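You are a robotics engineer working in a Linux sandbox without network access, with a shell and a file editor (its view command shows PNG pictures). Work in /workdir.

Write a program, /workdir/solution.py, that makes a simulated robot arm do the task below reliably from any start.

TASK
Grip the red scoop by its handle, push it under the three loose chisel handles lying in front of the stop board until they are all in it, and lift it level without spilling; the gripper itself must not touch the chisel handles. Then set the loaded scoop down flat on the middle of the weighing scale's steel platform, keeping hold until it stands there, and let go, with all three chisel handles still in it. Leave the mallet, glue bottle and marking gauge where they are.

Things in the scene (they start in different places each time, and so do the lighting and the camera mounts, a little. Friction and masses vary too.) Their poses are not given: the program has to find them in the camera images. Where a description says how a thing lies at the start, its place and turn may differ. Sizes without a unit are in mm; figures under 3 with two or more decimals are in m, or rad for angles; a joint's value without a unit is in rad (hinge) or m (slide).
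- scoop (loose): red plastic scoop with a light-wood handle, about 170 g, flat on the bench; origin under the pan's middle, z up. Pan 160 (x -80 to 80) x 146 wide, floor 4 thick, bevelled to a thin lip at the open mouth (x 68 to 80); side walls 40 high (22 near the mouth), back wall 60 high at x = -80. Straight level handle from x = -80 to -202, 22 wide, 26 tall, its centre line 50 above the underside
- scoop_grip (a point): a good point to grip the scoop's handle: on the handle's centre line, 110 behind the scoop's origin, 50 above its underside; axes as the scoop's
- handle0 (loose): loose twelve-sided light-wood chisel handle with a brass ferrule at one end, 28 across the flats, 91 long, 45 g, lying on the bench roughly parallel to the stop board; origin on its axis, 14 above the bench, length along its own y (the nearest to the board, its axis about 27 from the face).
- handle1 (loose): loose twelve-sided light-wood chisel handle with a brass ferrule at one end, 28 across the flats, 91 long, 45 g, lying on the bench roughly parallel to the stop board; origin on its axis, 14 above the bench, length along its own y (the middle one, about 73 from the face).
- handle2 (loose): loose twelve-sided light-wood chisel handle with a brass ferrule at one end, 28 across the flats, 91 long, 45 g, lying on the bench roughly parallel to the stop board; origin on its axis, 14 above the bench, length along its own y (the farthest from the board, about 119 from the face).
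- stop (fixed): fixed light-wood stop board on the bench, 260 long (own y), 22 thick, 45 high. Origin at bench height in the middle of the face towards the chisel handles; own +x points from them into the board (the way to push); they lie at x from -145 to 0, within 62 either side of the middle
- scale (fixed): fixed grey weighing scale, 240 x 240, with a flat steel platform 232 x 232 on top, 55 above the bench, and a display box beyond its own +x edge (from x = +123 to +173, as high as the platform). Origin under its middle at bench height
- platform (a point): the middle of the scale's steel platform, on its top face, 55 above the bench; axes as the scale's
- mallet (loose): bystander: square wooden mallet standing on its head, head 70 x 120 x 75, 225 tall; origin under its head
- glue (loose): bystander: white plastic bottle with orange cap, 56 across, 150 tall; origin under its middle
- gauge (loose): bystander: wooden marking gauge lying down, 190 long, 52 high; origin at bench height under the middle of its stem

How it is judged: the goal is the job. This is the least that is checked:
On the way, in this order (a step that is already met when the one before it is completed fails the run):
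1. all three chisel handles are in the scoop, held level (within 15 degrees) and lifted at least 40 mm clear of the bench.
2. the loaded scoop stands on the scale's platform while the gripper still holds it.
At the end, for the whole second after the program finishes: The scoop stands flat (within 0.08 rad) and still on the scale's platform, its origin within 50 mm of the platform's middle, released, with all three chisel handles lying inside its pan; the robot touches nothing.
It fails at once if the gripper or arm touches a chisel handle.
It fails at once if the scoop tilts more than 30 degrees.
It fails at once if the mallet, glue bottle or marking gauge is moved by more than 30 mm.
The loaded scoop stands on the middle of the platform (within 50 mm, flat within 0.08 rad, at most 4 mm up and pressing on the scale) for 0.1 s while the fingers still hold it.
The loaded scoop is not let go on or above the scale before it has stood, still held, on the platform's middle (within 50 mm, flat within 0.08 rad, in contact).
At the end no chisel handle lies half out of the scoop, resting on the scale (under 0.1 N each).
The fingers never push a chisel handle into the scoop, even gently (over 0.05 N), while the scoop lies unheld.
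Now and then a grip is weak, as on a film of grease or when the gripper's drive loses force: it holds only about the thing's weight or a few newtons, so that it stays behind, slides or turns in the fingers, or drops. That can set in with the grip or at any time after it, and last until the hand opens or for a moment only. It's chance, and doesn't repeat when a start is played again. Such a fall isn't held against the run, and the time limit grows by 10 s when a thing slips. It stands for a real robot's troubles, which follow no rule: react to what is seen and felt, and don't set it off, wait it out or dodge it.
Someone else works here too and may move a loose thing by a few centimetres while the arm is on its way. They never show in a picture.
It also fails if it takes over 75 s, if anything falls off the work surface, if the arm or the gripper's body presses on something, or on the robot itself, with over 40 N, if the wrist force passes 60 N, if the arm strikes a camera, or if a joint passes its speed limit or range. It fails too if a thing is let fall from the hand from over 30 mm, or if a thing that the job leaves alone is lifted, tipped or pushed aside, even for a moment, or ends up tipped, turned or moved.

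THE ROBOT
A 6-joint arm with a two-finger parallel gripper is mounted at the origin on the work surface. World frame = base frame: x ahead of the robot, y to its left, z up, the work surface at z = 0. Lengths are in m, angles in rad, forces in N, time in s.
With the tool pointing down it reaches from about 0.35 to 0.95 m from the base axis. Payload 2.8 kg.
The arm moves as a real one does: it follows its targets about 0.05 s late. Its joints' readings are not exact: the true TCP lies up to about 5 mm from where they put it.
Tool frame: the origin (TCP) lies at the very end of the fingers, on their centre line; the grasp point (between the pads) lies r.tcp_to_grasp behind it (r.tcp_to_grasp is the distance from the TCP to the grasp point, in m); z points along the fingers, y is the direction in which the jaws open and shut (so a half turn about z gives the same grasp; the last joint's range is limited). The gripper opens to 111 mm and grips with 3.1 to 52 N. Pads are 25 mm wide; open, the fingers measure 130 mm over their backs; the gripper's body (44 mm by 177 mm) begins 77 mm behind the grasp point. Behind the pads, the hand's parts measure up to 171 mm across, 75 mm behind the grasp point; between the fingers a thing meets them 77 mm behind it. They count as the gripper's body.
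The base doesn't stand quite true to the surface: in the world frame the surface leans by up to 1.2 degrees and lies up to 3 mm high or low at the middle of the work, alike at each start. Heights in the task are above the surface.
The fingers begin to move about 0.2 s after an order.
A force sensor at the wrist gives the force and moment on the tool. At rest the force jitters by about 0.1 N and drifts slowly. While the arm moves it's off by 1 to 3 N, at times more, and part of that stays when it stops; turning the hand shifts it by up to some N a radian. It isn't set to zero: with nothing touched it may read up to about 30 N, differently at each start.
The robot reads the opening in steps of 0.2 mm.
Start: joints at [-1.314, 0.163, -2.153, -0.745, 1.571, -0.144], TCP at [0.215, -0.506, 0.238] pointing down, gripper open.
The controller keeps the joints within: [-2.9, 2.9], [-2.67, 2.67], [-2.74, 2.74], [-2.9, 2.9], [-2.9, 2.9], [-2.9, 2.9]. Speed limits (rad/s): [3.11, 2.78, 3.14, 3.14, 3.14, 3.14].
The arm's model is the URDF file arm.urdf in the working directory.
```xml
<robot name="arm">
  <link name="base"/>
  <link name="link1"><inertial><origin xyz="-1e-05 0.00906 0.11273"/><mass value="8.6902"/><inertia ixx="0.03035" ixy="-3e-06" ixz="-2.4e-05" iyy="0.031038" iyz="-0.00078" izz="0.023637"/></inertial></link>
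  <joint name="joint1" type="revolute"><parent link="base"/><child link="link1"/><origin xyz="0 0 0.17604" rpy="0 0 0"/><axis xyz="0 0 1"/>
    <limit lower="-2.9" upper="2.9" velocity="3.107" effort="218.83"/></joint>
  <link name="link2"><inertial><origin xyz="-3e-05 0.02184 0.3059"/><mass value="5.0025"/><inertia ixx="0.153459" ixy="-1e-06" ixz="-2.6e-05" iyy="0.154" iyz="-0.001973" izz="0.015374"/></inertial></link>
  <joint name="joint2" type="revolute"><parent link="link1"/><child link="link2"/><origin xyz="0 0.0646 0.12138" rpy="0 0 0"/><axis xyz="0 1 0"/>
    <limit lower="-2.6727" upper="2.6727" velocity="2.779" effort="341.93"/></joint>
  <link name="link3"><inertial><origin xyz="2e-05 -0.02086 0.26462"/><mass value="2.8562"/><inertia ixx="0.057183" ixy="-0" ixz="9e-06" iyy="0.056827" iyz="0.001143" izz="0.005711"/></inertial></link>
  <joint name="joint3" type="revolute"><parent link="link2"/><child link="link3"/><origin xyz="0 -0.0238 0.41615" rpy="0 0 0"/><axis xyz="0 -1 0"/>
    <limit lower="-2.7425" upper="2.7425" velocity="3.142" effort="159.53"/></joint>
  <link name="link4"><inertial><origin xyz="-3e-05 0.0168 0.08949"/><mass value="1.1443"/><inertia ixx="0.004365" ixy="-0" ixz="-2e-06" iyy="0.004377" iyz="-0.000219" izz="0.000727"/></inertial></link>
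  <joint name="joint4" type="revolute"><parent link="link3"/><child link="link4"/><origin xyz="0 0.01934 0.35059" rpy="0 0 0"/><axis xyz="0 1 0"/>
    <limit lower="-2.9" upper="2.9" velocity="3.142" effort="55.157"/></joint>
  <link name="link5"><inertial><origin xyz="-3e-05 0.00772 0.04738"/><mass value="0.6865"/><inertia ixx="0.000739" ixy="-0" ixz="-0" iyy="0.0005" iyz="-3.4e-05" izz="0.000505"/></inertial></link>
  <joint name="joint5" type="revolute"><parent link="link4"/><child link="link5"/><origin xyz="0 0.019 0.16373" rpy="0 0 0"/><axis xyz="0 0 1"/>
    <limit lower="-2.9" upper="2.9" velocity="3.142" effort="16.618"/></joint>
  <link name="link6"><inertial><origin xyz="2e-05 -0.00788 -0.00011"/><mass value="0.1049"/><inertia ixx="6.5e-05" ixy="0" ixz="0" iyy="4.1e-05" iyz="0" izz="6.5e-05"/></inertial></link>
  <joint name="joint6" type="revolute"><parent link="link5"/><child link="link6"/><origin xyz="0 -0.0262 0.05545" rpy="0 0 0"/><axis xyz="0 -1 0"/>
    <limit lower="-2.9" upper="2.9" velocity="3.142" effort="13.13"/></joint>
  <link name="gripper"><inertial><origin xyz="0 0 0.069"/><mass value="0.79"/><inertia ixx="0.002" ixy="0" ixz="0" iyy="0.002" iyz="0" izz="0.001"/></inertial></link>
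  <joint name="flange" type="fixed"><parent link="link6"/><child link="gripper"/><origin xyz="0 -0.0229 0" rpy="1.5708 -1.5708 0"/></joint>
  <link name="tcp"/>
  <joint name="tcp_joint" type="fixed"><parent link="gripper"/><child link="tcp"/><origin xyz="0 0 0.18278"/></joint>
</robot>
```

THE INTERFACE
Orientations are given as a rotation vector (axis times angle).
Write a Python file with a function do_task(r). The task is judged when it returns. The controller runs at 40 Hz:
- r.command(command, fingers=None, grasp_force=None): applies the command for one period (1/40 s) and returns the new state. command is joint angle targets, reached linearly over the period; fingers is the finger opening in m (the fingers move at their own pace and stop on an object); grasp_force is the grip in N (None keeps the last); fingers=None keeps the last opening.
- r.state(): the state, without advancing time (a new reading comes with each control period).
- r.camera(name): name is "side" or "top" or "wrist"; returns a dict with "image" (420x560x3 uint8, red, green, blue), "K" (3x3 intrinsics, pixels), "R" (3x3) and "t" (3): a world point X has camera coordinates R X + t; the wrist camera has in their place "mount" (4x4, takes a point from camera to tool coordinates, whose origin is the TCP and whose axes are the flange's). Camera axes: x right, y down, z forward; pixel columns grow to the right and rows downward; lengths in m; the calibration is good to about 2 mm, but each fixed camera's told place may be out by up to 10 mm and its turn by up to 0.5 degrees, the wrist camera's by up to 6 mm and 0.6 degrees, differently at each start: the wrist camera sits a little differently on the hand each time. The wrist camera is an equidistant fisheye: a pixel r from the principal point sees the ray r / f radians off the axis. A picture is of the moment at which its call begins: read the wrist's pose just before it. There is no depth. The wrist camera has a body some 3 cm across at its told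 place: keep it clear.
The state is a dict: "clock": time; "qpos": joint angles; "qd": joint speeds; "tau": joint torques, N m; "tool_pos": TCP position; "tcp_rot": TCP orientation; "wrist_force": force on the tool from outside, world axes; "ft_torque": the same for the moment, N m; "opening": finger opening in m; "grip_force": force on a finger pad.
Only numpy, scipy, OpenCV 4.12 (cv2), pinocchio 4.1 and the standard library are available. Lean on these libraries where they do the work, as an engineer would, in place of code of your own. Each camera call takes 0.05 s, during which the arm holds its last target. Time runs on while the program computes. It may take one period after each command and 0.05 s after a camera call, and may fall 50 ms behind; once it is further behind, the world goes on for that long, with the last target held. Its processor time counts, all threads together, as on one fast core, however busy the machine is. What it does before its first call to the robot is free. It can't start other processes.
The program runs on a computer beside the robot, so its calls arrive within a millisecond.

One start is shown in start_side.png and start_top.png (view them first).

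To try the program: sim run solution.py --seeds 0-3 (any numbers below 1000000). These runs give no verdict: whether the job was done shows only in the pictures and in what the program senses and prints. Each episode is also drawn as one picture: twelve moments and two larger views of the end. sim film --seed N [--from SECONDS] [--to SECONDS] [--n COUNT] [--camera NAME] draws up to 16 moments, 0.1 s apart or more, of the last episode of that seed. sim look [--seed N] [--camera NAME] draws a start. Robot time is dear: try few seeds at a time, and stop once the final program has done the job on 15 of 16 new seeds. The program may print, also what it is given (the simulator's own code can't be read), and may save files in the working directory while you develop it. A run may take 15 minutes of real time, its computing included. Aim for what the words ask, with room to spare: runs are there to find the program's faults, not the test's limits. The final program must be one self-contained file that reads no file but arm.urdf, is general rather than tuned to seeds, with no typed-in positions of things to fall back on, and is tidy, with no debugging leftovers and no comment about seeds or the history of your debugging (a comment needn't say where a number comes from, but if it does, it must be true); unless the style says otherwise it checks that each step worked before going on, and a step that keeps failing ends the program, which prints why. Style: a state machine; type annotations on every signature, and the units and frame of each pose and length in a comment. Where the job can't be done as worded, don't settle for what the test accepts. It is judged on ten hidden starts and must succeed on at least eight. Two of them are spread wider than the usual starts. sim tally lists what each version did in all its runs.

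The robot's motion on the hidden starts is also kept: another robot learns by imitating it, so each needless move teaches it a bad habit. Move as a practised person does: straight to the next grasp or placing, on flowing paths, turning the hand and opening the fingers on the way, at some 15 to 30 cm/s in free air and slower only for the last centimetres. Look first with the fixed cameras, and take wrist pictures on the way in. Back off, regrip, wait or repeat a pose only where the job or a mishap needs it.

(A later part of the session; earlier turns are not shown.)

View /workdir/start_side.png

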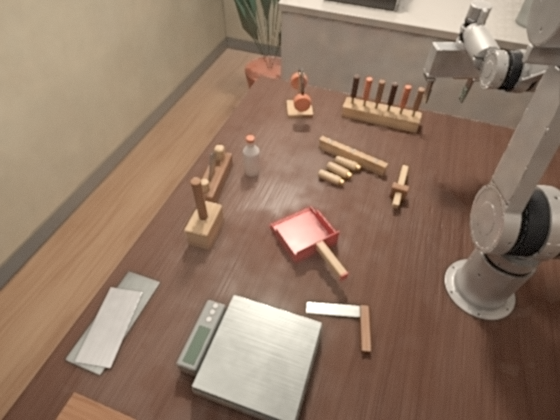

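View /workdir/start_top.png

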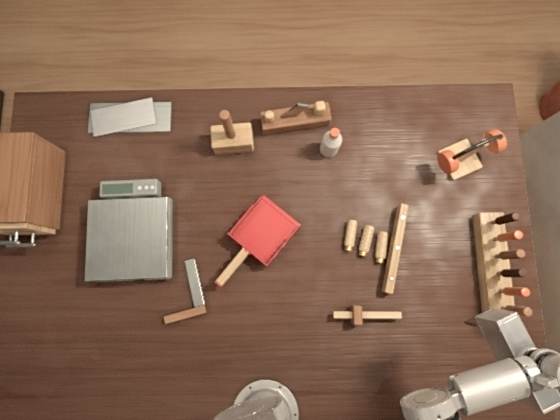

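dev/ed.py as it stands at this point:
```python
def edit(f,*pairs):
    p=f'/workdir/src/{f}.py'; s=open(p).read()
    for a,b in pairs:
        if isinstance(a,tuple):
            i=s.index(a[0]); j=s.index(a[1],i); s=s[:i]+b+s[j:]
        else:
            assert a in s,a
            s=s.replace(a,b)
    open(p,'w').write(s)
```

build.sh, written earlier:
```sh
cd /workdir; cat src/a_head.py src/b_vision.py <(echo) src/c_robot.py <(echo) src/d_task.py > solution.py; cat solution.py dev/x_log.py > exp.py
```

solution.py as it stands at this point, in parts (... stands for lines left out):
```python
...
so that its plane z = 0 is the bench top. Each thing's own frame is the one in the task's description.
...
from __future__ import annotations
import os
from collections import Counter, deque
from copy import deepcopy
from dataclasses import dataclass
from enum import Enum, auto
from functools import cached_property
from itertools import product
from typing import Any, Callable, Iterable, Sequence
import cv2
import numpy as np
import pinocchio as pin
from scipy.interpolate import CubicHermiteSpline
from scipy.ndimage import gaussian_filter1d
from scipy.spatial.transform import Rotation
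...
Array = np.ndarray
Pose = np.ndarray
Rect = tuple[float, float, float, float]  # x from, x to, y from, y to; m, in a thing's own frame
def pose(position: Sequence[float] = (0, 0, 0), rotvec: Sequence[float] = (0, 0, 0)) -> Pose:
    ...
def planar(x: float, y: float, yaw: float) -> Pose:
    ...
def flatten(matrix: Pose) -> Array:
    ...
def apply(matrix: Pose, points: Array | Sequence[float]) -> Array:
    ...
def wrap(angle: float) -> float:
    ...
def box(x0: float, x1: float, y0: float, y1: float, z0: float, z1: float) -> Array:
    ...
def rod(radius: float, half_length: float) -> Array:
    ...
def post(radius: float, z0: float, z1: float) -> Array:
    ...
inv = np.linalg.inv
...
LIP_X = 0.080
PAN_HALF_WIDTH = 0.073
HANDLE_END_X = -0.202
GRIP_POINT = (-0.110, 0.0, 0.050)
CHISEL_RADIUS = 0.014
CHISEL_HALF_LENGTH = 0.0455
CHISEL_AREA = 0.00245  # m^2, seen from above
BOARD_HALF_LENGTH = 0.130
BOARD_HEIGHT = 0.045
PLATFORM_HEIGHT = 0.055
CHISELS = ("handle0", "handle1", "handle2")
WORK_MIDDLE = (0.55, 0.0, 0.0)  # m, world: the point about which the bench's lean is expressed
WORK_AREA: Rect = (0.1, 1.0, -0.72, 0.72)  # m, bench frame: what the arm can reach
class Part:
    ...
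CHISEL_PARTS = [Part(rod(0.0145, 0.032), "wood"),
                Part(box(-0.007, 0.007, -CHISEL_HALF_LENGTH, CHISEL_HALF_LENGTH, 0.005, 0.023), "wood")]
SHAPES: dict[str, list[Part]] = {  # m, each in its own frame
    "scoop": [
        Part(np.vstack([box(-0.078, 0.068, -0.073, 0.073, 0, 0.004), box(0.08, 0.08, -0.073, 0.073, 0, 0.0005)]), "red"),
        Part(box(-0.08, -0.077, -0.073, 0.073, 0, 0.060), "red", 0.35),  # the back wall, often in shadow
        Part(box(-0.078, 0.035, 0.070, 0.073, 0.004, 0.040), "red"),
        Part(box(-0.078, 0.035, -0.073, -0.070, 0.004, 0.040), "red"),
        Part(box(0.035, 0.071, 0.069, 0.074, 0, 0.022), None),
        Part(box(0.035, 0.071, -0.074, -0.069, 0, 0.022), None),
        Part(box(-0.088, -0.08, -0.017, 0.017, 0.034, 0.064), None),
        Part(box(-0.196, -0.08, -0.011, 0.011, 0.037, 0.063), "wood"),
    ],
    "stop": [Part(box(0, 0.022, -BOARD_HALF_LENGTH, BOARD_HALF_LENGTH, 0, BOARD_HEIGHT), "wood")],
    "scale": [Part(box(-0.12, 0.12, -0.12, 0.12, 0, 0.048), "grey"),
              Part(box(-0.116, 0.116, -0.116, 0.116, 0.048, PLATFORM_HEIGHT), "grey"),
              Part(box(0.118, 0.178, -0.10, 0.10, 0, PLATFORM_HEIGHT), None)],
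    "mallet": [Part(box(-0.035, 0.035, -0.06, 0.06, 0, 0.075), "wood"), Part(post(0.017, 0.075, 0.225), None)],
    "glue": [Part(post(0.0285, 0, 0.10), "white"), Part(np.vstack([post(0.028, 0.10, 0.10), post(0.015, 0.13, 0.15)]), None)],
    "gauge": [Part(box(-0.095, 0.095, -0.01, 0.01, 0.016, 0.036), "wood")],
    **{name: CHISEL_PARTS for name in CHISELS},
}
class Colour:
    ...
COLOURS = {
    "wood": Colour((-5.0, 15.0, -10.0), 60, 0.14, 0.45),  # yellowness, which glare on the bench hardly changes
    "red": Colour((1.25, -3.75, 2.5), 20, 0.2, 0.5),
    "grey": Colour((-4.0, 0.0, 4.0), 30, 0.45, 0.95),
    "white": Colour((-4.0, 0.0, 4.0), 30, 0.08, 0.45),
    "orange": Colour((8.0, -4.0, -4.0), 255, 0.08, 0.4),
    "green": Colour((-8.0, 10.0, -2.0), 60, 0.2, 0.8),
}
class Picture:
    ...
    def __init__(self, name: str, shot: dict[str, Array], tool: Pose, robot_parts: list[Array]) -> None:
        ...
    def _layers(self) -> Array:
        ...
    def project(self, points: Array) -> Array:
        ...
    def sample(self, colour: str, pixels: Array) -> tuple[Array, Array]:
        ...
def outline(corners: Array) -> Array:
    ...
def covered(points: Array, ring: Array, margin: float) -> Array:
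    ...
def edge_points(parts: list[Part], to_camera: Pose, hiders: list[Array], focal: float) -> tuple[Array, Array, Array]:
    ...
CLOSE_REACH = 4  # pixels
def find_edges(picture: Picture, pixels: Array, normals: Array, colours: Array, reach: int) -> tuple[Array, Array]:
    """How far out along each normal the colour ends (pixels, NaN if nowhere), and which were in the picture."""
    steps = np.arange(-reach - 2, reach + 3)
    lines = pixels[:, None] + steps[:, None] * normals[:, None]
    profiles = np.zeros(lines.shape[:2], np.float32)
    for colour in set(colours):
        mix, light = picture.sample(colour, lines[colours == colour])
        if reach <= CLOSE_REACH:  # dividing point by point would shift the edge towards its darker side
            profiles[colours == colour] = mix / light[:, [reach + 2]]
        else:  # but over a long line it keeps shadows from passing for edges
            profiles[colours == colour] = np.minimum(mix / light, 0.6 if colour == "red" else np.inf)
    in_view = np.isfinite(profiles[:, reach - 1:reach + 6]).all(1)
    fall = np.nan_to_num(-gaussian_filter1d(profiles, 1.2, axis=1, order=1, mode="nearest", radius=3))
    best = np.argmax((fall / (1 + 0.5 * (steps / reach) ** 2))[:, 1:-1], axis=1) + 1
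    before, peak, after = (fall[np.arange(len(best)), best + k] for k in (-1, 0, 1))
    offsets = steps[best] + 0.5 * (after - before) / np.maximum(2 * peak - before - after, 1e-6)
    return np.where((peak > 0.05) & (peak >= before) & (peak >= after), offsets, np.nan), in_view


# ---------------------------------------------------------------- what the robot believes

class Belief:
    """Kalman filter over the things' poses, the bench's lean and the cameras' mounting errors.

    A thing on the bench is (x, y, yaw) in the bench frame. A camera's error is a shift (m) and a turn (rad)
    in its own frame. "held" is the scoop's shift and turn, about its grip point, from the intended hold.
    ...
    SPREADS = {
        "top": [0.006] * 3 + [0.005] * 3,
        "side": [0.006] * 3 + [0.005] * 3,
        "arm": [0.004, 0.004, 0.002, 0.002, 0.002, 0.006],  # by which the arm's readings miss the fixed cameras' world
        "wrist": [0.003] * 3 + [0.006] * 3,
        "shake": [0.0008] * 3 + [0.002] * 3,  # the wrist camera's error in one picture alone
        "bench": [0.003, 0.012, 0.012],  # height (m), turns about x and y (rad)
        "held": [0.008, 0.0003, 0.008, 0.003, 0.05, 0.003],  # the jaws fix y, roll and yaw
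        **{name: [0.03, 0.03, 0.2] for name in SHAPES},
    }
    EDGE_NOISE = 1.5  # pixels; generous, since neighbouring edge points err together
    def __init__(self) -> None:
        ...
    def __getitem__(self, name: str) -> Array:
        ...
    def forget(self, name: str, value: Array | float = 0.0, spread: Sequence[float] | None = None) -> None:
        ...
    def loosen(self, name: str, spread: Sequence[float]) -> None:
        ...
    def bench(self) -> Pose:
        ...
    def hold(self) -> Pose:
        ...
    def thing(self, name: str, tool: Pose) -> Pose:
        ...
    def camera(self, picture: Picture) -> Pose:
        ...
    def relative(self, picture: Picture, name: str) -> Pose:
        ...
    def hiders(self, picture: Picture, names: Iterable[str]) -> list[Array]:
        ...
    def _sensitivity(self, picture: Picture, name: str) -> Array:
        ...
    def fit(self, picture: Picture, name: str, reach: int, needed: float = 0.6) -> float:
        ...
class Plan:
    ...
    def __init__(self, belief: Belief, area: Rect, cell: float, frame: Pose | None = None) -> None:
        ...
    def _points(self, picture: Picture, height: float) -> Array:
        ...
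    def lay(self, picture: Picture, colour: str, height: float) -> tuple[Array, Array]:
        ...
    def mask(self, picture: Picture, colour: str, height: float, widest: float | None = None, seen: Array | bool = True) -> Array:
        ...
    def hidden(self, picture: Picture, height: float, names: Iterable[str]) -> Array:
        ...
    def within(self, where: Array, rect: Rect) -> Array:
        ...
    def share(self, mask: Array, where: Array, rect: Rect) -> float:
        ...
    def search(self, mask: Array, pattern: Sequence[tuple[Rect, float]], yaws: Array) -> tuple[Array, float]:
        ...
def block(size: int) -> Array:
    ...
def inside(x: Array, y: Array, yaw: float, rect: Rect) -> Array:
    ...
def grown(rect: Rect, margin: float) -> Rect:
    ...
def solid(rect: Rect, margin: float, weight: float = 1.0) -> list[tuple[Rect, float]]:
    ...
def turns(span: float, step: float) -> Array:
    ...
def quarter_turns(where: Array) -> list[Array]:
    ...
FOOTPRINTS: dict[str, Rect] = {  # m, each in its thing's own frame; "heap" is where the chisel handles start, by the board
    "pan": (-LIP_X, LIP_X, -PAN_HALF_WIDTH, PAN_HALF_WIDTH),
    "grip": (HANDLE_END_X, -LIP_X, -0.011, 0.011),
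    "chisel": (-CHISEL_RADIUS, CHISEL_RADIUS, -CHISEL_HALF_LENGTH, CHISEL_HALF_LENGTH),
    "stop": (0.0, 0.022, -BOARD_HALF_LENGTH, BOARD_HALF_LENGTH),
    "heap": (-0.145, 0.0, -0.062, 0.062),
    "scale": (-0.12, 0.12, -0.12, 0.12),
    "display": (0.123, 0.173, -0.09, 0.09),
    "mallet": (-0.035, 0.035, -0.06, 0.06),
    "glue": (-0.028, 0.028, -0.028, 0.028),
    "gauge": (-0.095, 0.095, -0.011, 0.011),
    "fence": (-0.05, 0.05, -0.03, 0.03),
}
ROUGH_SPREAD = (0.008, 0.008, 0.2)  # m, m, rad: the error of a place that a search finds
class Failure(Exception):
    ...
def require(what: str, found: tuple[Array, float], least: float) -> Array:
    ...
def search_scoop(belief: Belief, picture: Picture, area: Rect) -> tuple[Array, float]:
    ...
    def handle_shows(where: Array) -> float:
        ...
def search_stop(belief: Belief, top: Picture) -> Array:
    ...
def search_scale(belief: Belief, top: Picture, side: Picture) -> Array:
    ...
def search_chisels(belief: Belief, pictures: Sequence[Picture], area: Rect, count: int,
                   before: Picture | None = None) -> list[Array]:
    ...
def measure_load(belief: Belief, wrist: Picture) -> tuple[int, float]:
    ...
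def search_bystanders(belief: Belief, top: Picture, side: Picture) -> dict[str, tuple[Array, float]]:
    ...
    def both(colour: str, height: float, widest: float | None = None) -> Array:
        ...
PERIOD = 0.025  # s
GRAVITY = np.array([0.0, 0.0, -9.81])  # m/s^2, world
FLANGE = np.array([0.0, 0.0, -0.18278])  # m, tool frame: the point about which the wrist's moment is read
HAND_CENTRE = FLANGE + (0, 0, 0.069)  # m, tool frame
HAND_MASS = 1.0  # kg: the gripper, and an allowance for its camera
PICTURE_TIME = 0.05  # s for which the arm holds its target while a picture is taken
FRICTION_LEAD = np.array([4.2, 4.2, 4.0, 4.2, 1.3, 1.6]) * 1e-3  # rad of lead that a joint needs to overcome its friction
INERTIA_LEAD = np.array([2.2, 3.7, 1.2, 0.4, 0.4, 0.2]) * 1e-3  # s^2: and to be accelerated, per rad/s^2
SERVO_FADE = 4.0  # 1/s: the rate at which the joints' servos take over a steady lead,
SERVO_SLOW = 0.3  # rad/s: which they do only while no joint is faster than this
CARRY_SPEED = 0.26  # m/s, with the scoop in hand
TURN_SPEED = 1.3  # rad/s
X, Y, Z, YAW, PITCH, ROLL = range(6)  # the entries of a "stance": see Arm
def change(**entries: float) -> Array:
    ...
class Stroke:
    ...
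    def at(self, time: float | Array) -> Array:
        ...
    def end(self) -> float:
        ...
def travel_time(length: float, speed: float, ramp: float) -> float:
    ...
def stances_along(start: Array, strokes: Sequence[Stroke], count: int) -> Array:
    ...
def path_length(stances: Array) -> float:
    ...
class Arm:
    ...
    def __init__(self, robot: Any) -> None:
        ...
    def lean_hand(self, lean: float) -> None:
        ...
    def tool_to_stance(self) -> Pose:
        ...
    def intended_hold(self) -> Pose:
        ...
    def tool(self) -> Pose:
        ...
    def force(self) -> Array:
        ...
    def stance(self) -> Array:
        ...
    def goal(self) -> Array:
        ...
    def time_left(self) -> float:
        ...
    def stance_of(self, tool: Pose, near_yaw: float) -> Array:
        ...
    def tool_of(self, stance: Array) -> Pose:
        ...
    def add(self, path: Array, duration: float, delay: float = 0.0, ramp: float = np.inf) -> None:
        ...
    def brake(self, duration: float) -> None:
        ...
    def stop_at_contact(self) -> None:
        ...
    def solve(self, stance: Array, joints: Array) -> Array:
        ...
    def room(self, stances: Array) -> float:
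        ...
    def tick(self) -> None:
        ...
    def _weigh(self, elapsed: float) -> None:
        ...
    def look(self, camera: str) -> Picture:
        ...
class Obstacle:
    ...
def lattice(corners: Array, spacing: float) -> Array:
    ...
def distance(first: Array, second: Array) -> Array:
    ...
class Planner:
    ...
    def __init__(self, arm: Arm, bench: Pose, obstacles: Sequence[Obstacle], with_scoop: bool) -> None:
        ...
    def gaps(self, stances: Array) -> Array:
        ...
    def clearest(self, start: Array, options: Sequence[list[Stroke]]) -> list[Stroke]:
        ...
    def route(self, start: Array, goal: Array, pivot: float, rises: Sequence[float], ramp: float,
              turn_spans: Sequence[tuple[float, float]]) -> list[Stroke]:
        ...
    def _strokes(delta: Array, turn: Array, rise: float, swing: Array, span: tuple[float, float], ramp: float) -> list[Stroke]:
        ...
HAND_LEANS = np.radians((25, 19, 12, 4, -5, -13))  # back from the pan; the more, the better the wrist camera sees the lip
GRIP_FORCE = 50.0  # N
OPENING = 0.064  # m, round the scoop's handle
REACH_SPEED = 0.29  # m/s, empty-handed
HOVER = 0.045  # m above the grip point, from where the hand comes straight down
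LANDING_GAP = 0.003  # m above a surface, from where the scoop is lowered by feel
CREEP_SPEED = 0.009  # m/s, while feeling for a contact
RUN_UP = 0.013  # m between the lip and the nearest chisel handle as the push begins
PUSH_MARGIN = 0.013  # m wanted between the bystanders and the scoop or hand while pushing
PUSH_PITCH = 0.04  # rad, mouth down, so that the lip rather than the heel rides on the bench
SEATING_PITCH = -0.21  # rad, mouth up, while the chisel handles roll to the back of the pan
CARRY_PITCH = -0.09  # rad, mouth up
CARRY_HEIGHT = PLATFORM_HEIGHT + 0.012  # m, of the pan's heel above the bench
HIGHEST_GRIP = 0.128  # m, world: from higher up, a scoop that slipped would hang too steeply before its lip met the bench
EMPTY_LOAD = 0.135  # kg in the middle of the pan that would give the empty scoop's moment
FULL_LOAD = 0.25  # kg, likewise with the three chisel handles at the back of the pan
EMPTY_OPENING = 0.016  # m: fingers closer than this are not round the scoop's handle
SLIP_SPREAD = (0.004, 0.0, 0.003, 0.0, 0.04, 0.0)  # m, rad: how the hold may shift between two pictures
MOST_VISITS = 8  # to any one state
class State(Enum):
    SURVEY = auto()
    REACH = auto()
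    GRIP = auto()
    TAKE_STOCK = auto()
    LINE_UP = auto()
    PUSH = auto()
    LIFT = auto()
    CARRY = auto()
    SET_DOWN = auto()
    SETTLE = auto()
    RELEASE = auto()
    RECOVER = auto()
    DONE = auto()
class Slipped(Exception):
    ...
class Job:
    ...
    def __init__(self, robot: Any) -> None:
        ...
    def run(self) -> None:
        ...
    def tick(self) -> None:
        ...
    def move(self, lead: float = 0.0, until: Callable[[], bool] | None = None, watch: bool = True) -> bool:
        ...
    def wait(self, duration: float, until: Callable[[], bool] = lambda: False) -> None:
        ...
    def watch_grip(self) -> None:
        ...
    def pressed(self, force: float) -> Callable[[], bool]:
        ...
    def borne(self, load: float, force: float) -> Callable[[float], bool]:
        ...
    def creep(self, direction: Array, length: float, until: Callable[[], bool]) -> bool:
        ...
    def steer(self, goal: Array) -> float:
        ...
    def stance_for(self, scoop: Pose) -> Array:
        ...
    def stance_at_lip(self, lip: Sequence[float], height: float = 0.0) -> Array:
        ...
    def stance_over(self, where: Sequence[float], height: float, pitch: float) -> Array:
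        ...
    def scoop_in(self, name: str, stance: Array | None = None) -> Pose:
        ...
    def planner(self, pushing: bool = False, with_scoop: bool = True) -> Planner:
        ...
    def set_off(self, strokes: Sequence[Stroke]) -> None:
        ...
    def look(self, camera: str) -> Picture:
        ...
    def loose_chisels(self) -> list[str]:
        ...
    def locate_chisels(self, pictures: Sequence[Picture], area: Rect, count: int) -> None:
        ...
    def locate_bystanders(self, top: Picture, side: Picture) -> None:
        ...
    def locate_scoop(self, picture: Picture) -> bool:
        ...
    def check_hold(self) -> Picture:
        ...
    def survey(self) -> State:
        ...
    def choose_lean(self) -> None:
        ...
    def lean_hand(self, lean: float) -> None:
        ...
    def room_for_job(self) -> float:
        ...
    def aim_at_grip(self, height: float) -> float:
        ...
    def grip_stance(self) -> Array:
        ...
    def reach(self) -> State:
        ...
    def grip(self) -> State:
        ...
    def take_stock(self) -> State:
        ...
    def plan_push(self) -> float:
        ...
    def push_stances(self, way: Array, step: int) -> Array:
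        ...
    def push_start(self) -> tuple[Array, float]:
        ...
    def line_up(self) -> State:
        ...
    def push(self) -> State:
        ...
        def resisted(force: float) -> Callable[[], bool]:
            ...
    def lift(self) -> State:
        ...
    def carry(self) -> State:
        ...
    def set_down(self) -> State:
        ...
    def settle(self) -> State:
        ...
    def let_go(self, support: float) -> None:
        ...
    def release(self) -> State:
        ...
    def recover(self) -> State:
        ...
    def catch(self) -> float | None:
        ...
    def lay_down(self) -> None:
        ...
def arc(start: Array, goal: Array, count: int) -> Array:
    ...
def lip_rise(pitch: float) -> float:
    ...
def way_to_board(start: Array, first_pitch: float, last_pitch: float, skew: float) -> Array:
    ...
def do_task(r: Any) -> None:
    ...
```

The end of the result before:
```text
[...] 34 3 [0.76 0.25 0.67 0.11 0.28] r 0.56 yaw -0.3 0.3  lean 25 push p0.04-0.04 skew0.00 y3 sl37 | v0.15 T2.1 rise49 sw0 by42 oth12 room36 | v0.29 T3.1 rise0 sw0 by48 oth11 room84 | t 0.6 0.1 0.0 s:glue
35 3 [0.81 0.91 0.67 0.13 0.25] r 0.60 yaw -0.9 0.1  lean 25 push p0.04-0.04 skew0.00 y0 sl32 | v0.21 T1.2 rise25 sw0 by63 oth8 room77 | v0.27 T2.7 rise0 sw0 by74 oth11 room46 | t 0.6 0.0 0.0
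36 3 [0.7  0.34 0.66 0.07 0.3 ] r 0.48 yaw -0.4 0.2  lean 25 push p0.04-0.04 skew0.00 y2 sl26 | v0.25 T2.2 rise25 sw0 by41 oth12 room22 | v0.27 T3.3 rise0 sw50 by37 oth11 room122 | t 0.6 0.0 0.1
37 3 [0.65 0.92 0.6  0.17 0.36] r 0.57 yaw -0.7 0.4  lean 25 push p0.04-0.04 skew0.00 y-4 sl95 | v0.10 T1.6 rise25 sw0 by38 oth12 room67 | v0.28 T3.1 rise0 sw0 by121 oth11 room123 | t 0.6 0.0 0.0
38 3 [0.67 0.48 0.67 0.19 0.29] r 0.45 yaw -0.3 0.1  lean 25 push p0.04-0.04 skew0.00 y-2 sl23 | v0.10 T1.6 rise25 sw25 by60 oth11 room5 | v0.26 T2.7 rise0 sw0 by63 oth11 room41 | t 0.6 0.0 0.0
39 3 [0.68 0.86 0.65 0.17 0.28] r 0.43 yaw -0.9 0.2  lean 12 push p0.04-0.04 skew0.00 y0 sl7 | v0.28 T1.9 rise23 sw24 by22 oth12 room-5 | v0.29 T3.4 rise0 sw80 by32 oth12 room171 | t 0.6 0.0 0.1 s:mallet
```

```bash
cd /workdir && python - <<'E'
import sys
sys.path.insert(0,'dev')
from ed import edit
edit('b_vision',
('''in its own frame. "held" is the scoop's shift and turn, about its grip point, from the intended hold.''',
'''in its own frame, and the arm's in the world frame. "held" is the scoop's shift and turn, about its grip point,
    from the intended hold.'''))
E
bash dev/build.sh; rm -f inj*.py; md5sum solution.py; sim run solution.py --seeds 100-103
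```

```text
5b7c52f8969284792006788747aa071c  solution.py
seed 100: ran (6.35 s, 0.85 s of it while the program computed)
  peaks (forces smoothed over 0.04 s; joint_speed as a share of its limit): {'wrist_N': 9.76, 'joint_speed': 0.53}
  printed:
    Stopped: there is no room for the scoop behind the chisel handles
seed 101: ran (16.59 s, 0.39 s of it while the program computed)
  peaks (forces smoothed over 0.04 s; joint_speed as a share of its limit): {'wrist_N': 8.54, 'joint_speed': 0.58}
  printed:
    Done: the scoop stands on the scale with all three chisel handles in it
seed 102: ran (16.45 s, 0.45 s of it while the program computed)
  peaks (forces smoothed over 0.04 s; joint_speed as a share of its limit): {'wrist_N': 5.66, 'joint_speed': 0.69}; upsets: ['scoop was moved 26 mm at 2.3 s']
  printed:
    Done: the scoop stands on the scale with all three chisel handles in it
seed 103: ran (16.88 s, 0.51 s of it while the program computed)
  peaks (forces smoothed over 0.04 s; joint_speed as a share of its limit): {'wrist_N': 6.35, 'joint_speed': 0.69}; upsets: ['scoop was moved 18 mm at 2.5 s']
  printed:
    Done: the scoop stands on the scale with all three chisel handles in it
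seed 100 drawn, picture: /workdir/pics/film_84_100.png
seed 101 drawn, picture: /workdir/pics/film_84_101.png
seed 102 drawn, picture: /workdir/pics/film_84_102.png
seed 103 drawn, picture: /workdir/pics/film_84_103.png
4 run
```

View /workdir/pics/film_84_100.png

```bash
cd /workdir && cat dev/t3.py; cat dev/x_log.py; ls data | head -80; sim look --seed 100 --camera top
```

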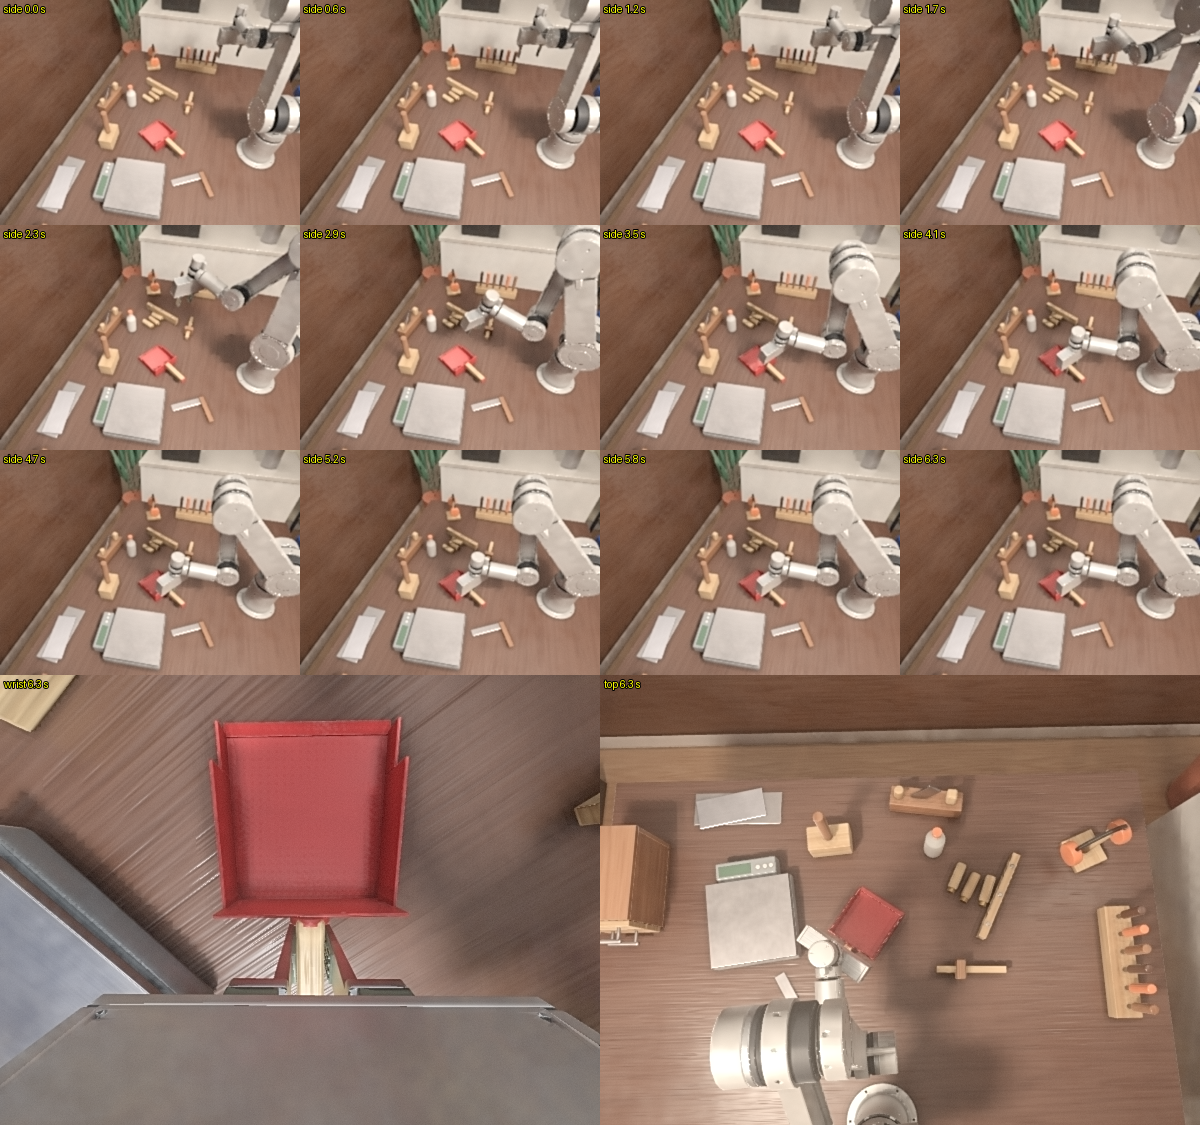

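```text
import sys; sys.path[:0]=['dev','.']
import draw,numpy as np,pickle,time,cv2,glob
import solution as S
np.set_printoptions(precision=2,suppress=True,linewidth=220)
class R:
    tcp_to_grasp=.0115
    def __init__(s,d): s.d=d
    def state(s): return s.d['state']
    def camera(s,n): return s.d[n]
sb=S.search_bystanders; sc=[]
def sb2(*a):
    o=sb(*a); sc[:]=[v[1] for v in o.values()]; return o
S.search_bystanders=sb2
fit=S.Belief.fit; bad=[]
def f2(s,p,n,*a):
    o=fit(s,p,n,*a)
    if not o: bad.append(p.name[0]+':'+n)
    return o
S.Belief.fit=f2
T=[]
se=S.Plan.search; M=[]
def s2(p,m,*a):
    o=se(p,m,*a); M.append((p,m.copy(),o,a)); return o
S.Plan.search=s2
def second(k):
    p,m,o,a=M[k]; m=m*(np.hypot(p.x-o[0][0],p.y-o[0][1])>.11); return se(p,m.astype(np.float32),*a)[1]
def goto(st):
    for x in np.linspace(J.arm.stance_of(J.arm.tool,0),st,12): J.arm.joints=J.arm.solve(x+S.change(z=.05)*(not np.allclose(x,st)),J.arm.joints)
def rep(P,st,strokes):
    t=np.linspace(0,max(s.end for s in strokes),80); X=st+sum(s.at(t) for s in strokes); G=P.gaps(X)*1e3
    c=strokes[1].path; sw=np.linalg.norm((c[20]-c[-1]/2)[:2])
    v=np.linalg.norm(np.diff(X[:,:3],axis=0),axis=1).max()/t[1]
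    return 'v%.2f '%v+'T%.1f rise%d sw%d by%d oth%d room%d'%(t[-1],strokes[0].path[2]*1e3,sw*1e3,G[:,:6].min(),G[:,6:].min(),J.arm.room(X[::4])*1e3)
for i in (eval(sys.argv[1]) if len(sys.argv)>1 else range(40)):
    d=pickle.load(open(f'data/s{i}.pkl','rb')); bad.clear()
    try:
        t0=time.process_time(); J=S.Job(R(d)); J.survey(); t1=time.process_time()-t0; b=J.belief
        T.append(draw.overlay(S,b,J.first_top,d['top']['image'],b.placed,1)[70:350,80:460]); cv2.putText(T[-1],str(i),(5,20),0,.7,(0,255,0),2)
        lean=np.degrees(np.arcsin(abs(J.arm.tool_to_stance[0,2]))); g=J.grip_stance(); sc+=[second(-2),second(-1)]; q0=J.arm.joints
        for x in J.arm.goal+S.arc(J.arm.goal,g,12): J.arm.joints=J.arm.solve(x+S.change(z=g[2]-x[2]),J.arm.joints)
        sl=J.plan_push(); w=J.lip_way
        t0=time.process_time(); P=J.planner(); s0=J.stance_at_lip(w[0],.003); r1=rep(P,g,P.route(g,s0,0,(.015,min(.04,.128-s0[2]),.128-s0[2]),.5,((0,1),(.35,1),(0,.65)))); t2=time.process_time()-t0
        n=len(J.loose_chisels()); b.placed-=set(S.CHISELS); P=J.planner()
        s1=J.stance_at_lip((-0.035,w[-1,1],0,-.09),.067+.0144); be=np.arctan2(*b['scale'][1::-1]); s2=J.stance_over((*b['scale'][:2],np.clip(s1[3],be-.9,be+.9)),.067,-.09)
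        t0=time.process_time(); r2=rep(P,s1,P.route(s1,s2,.11,(0.,),.8,((.5,1),(.3,1),(0,1)))); t3=time.process_time()-t0
        print(i,n,np.array(sc),'r %.2f yaw %.1f %.1f '%(np.hypot(*g[:2]),b['scoop'][2],b['scale'][2]),'lean %d push p%.2f-%.2f skew%.2f y%d sl%d |'%(round(lean),w[0,3],w[-1,3],w[0,2],w[-1,1]*1e3,sl*1e3),r1,'|',r2,'| t %.1f %.1f %.1f'%(t1,t2,t3),*[x for x in bad if x!='t:glue'])
    except S.Failure as e: print(i,'FAIL',e)
while len(T)%5: T.append(T[0]*0)
cv2.imwrite('pics/a.png',np.vstack([np.hstack(T[k:k+5]) for k in range(0,len(T),5)]))

# ======== dev harness
import pickle,time,traceback
INJECT=None
GAPS=True; gp=[]
def do_task(r):
    log=[];pics=[];tag=['init']; J=None; t_in=[0]; fired=[None]; seen=Counter()
    for st in State:
        n=st.name.lower()
        if hasattr(Job,n):
            def w(self,f=getattr(Job,n),n=n):
                tag[0]=n; t_in[0]=self.arm.state['clock']; seen[n]+=1; print('%s@%.1f'%(n,t_in[0]),end=' '); return f(self)
            setattr(Job,n,w)
    tick=Arm.tick; look=Arm.look; fit=Belief.fit; ml=measure_load
    def tk(self):
        if INJECT and fired[0] is None and tag[0]==INJECT[0] and self.state['clock']-t_in[0]>=INJECT[1]: fired[0]=self.state['clock']; print('[inject]',end=' ')
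        weak=fired[0] is not None and fired[0]>=0 and self.state['clock']-fired[0]<INJECT[2]
        if weak and self.opening>0.03 and J.belief.holding is False and tag[0]!='grip': fired[0]=-1; weak=False
        g=self.grip_force
        if weak: self.grip_force=INJECT[3]
        tick(self); self.grip_force=g
        if INJECT and fired[0] is not None and fired[0]>0 and INJECT[4] and self.state['grip_force']>1: self.state=dict(self.state,grip_force=50.)
        if J.belief.holding and len(log)%4==0 and GAPS: gp.append((J.belief.__dict__.copy()|{'mean':J.belief.mean.copy(),'placed':set(J.belief.placed)},self.stance_of(self.tool,0),tag[0]))
        log.append((tag[0],self.state,self.stance,(self.moment-J.zero_moment)/self.moment_per_kg,np.median(J.loads)-.65*J.hanging if J.hanging else -1))
    def lk(self,c):
        p=look(self,c); pics.append([tag[0],p,self.state,pickle.dumps(J.belief.__dict__)]); return p
    def ft(self,p,n,*a):
        ok=fit(self,p,n,*a)
        if not ok and n in('scoop','stop','scale'): print('(no fit %s/%s)'%(p.name,n),end=' ')
        for e in pics:
            if e[1] is p: e[3]=pickle.dumps(self.__dict__)
        return ok
    def m2(b,w):
        o=ml(b,w); print('[n=%d front=%.3f held=%s]'%(*o,(b['held'][[0,2,4]]*1000).round(1)),end=' '); return o
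    sc=Arm.stop_at_contact
    def s2(self):
        sc(self)
        if J.belief.holding:
            print('<lip %s>'%(apply(J.scoop_in('stop'),(LIP_X,0,0))*1000).round(1) if tag[0]!='set_down' else '<on %s>'%(J.scoop_in('scale')[:3,3]*1000).round(1),end=' ')
    Arm.tick=tk; Arm.look=lk; Belief.fit=ft; globals()['measure_load']=m2; Arm.stop_at_contact=s2
    try:
        J=Job(r); J.run(); print('DONE')
    except Failure as e: print('Stopped:',e)
    finally:
        fn='/workdir/data/e_%d.pkl'%time.time_ns(); print(fn, 'bench',J.belief['bench'].round(4))
        G=J.planner(True).gaps(np.array([g[1] for g in gp]))[:,:6] if gp else None
        if gp: print('min bystander gap %.0f in %s; lean %.0f; way'%(G.min()*1e3,gp[G.min(1).argmin()][2],np.degrees(np.arcsin(J.arm.tool_to_stance[0,2]))),J.lip_way[[0,-1]].round(2).tolist())
        keep=('name','tool','robot_parts','intrinsics','told','image')
        pickle.dump((log,[(p[0],{k:p[1].__dict__[k] for k in keep},p[2],p[3]) for p in pics]),open(fn,'wb'))
e_1799218388141590354.pkl
e_1799218467405691216.pkl
e_1799218520218098674.pkl
e_1799218632291150509.pkl
e_1799219333099285957.pkl
e_1799219480518471953.pkl
e_1799219523880464447.pkl
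e_1799219532485902880.pkl
e_1799219565503859967.pkl
e_1799220551551826203.pkl
e_1799220564787558562.pkl
e_1799220571647685624.pkl
e_1799220572842110666.pkl
e_1799220887962703353.pkl
e_1799220917493966775.pkl
e_1799220959617527832.pkl
e_1799220972333723290.pkl
e_1799221110925535543.pkl
e_1799221118456773779.pkl
e_1799221149723439015.pkl
e_1799221158667070385.pkl
e_1799221403323902252.pkl
e_1799221403548668158.pkl
e_1799221405665042686.pkl
e_1799221433176676744.pkl
e_1799221566829089374.pkl
e_1799221585373364235.pkl
e_1799221599333685119.pkl
e_1799221616575664997.pkl
e_1799221804876240769.pkl
e_1799221833366710381.pkl
e_1799221854447893600.pkl
e_1799221856404838821.pkl
e_1799222152682255901.pkl
e_1799222170162489868.pkl
e_1799222189511813553.pkl
e_1799222199849755192.pkl
e_1799222463598494635.pkl
e_1799222477379681534.pkl
e_1799222498607841695.pkl
s0.pkl
s1.pkl
s10.pkl
s11.pkl
s12.pkl
s13.pkl
s14.pkl
s15.pkl
s16.pkl
s17.pkl
s18.pkl
s19.pkl
s2.pkl
s20.pkl
s21.pkl
s22.pkl
s23.pkl
s24.pkl
s25.pkl
s26.pkl
s27.pkl
s28.pkl
s29.pkl
s3.pkl
s30.pkl
s31.pkl
s32.pkl
s33.pkl
s34.pkl
s35.pkl
s36.pkl
s37.pkl
s38.pkl
s39.pkl
s4.pkl
s5.pkl
s6.pkl
s7.pkl
s8.pkl
s9.pkl
picture: /workdir/pics/look_2.png
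```

```bash
cd /workdir && ls dev; grep -l "data/s" dev/*.py | head; cat dev/grab.py 2>/dev/null; ls *.py
```

View /workdir/pics/look_2.png

```text
build.sh
cal.py
cnt.py
draw.py
ed.py
geo.py
grab.py
inj.sh
jsim.py
load.py
plot.py
rect.py
replay.py
res.py
res2.py
res3.py
show.py
sysid.py
sysid2.py
t1.py
t2.py
t3.py
t4.py
t5.py
t6.py
tags.py
tau.py
tile.py
trk.py
vis.py
x_exp.py
x_log.py
dev/jsim.py
dev/rect.py
dev/sysid.py
dev/sysid2.py
dev/t1.py
dev/t2.py
dev/t3.py
dev/t4.py
dev/t5.py
dev/t6.py
import numpy as np, pickle, os, glob
def do_task(r):
    s=r.state()
    d={'state':s,'t2g':r.tcp_to_grasp}
    for n in ('top','side','wrist'): d[n]=r.camera(n)
    k=len(glob.glob('/workdir/data/g*.pkl'))
    import time
    fn='/workdir/data/g_%d.pkl'%time.time_ns()
    pickle.dump(d,open(fn,'wb'))
    print(fn, s if k==0 else '', r.tcp_to_grasp)
    if k==0:
        for n in ('top','side','wrist'): print({a:b for a,b in d[n].items() if a!='image'})
exp.py
solution.py
```

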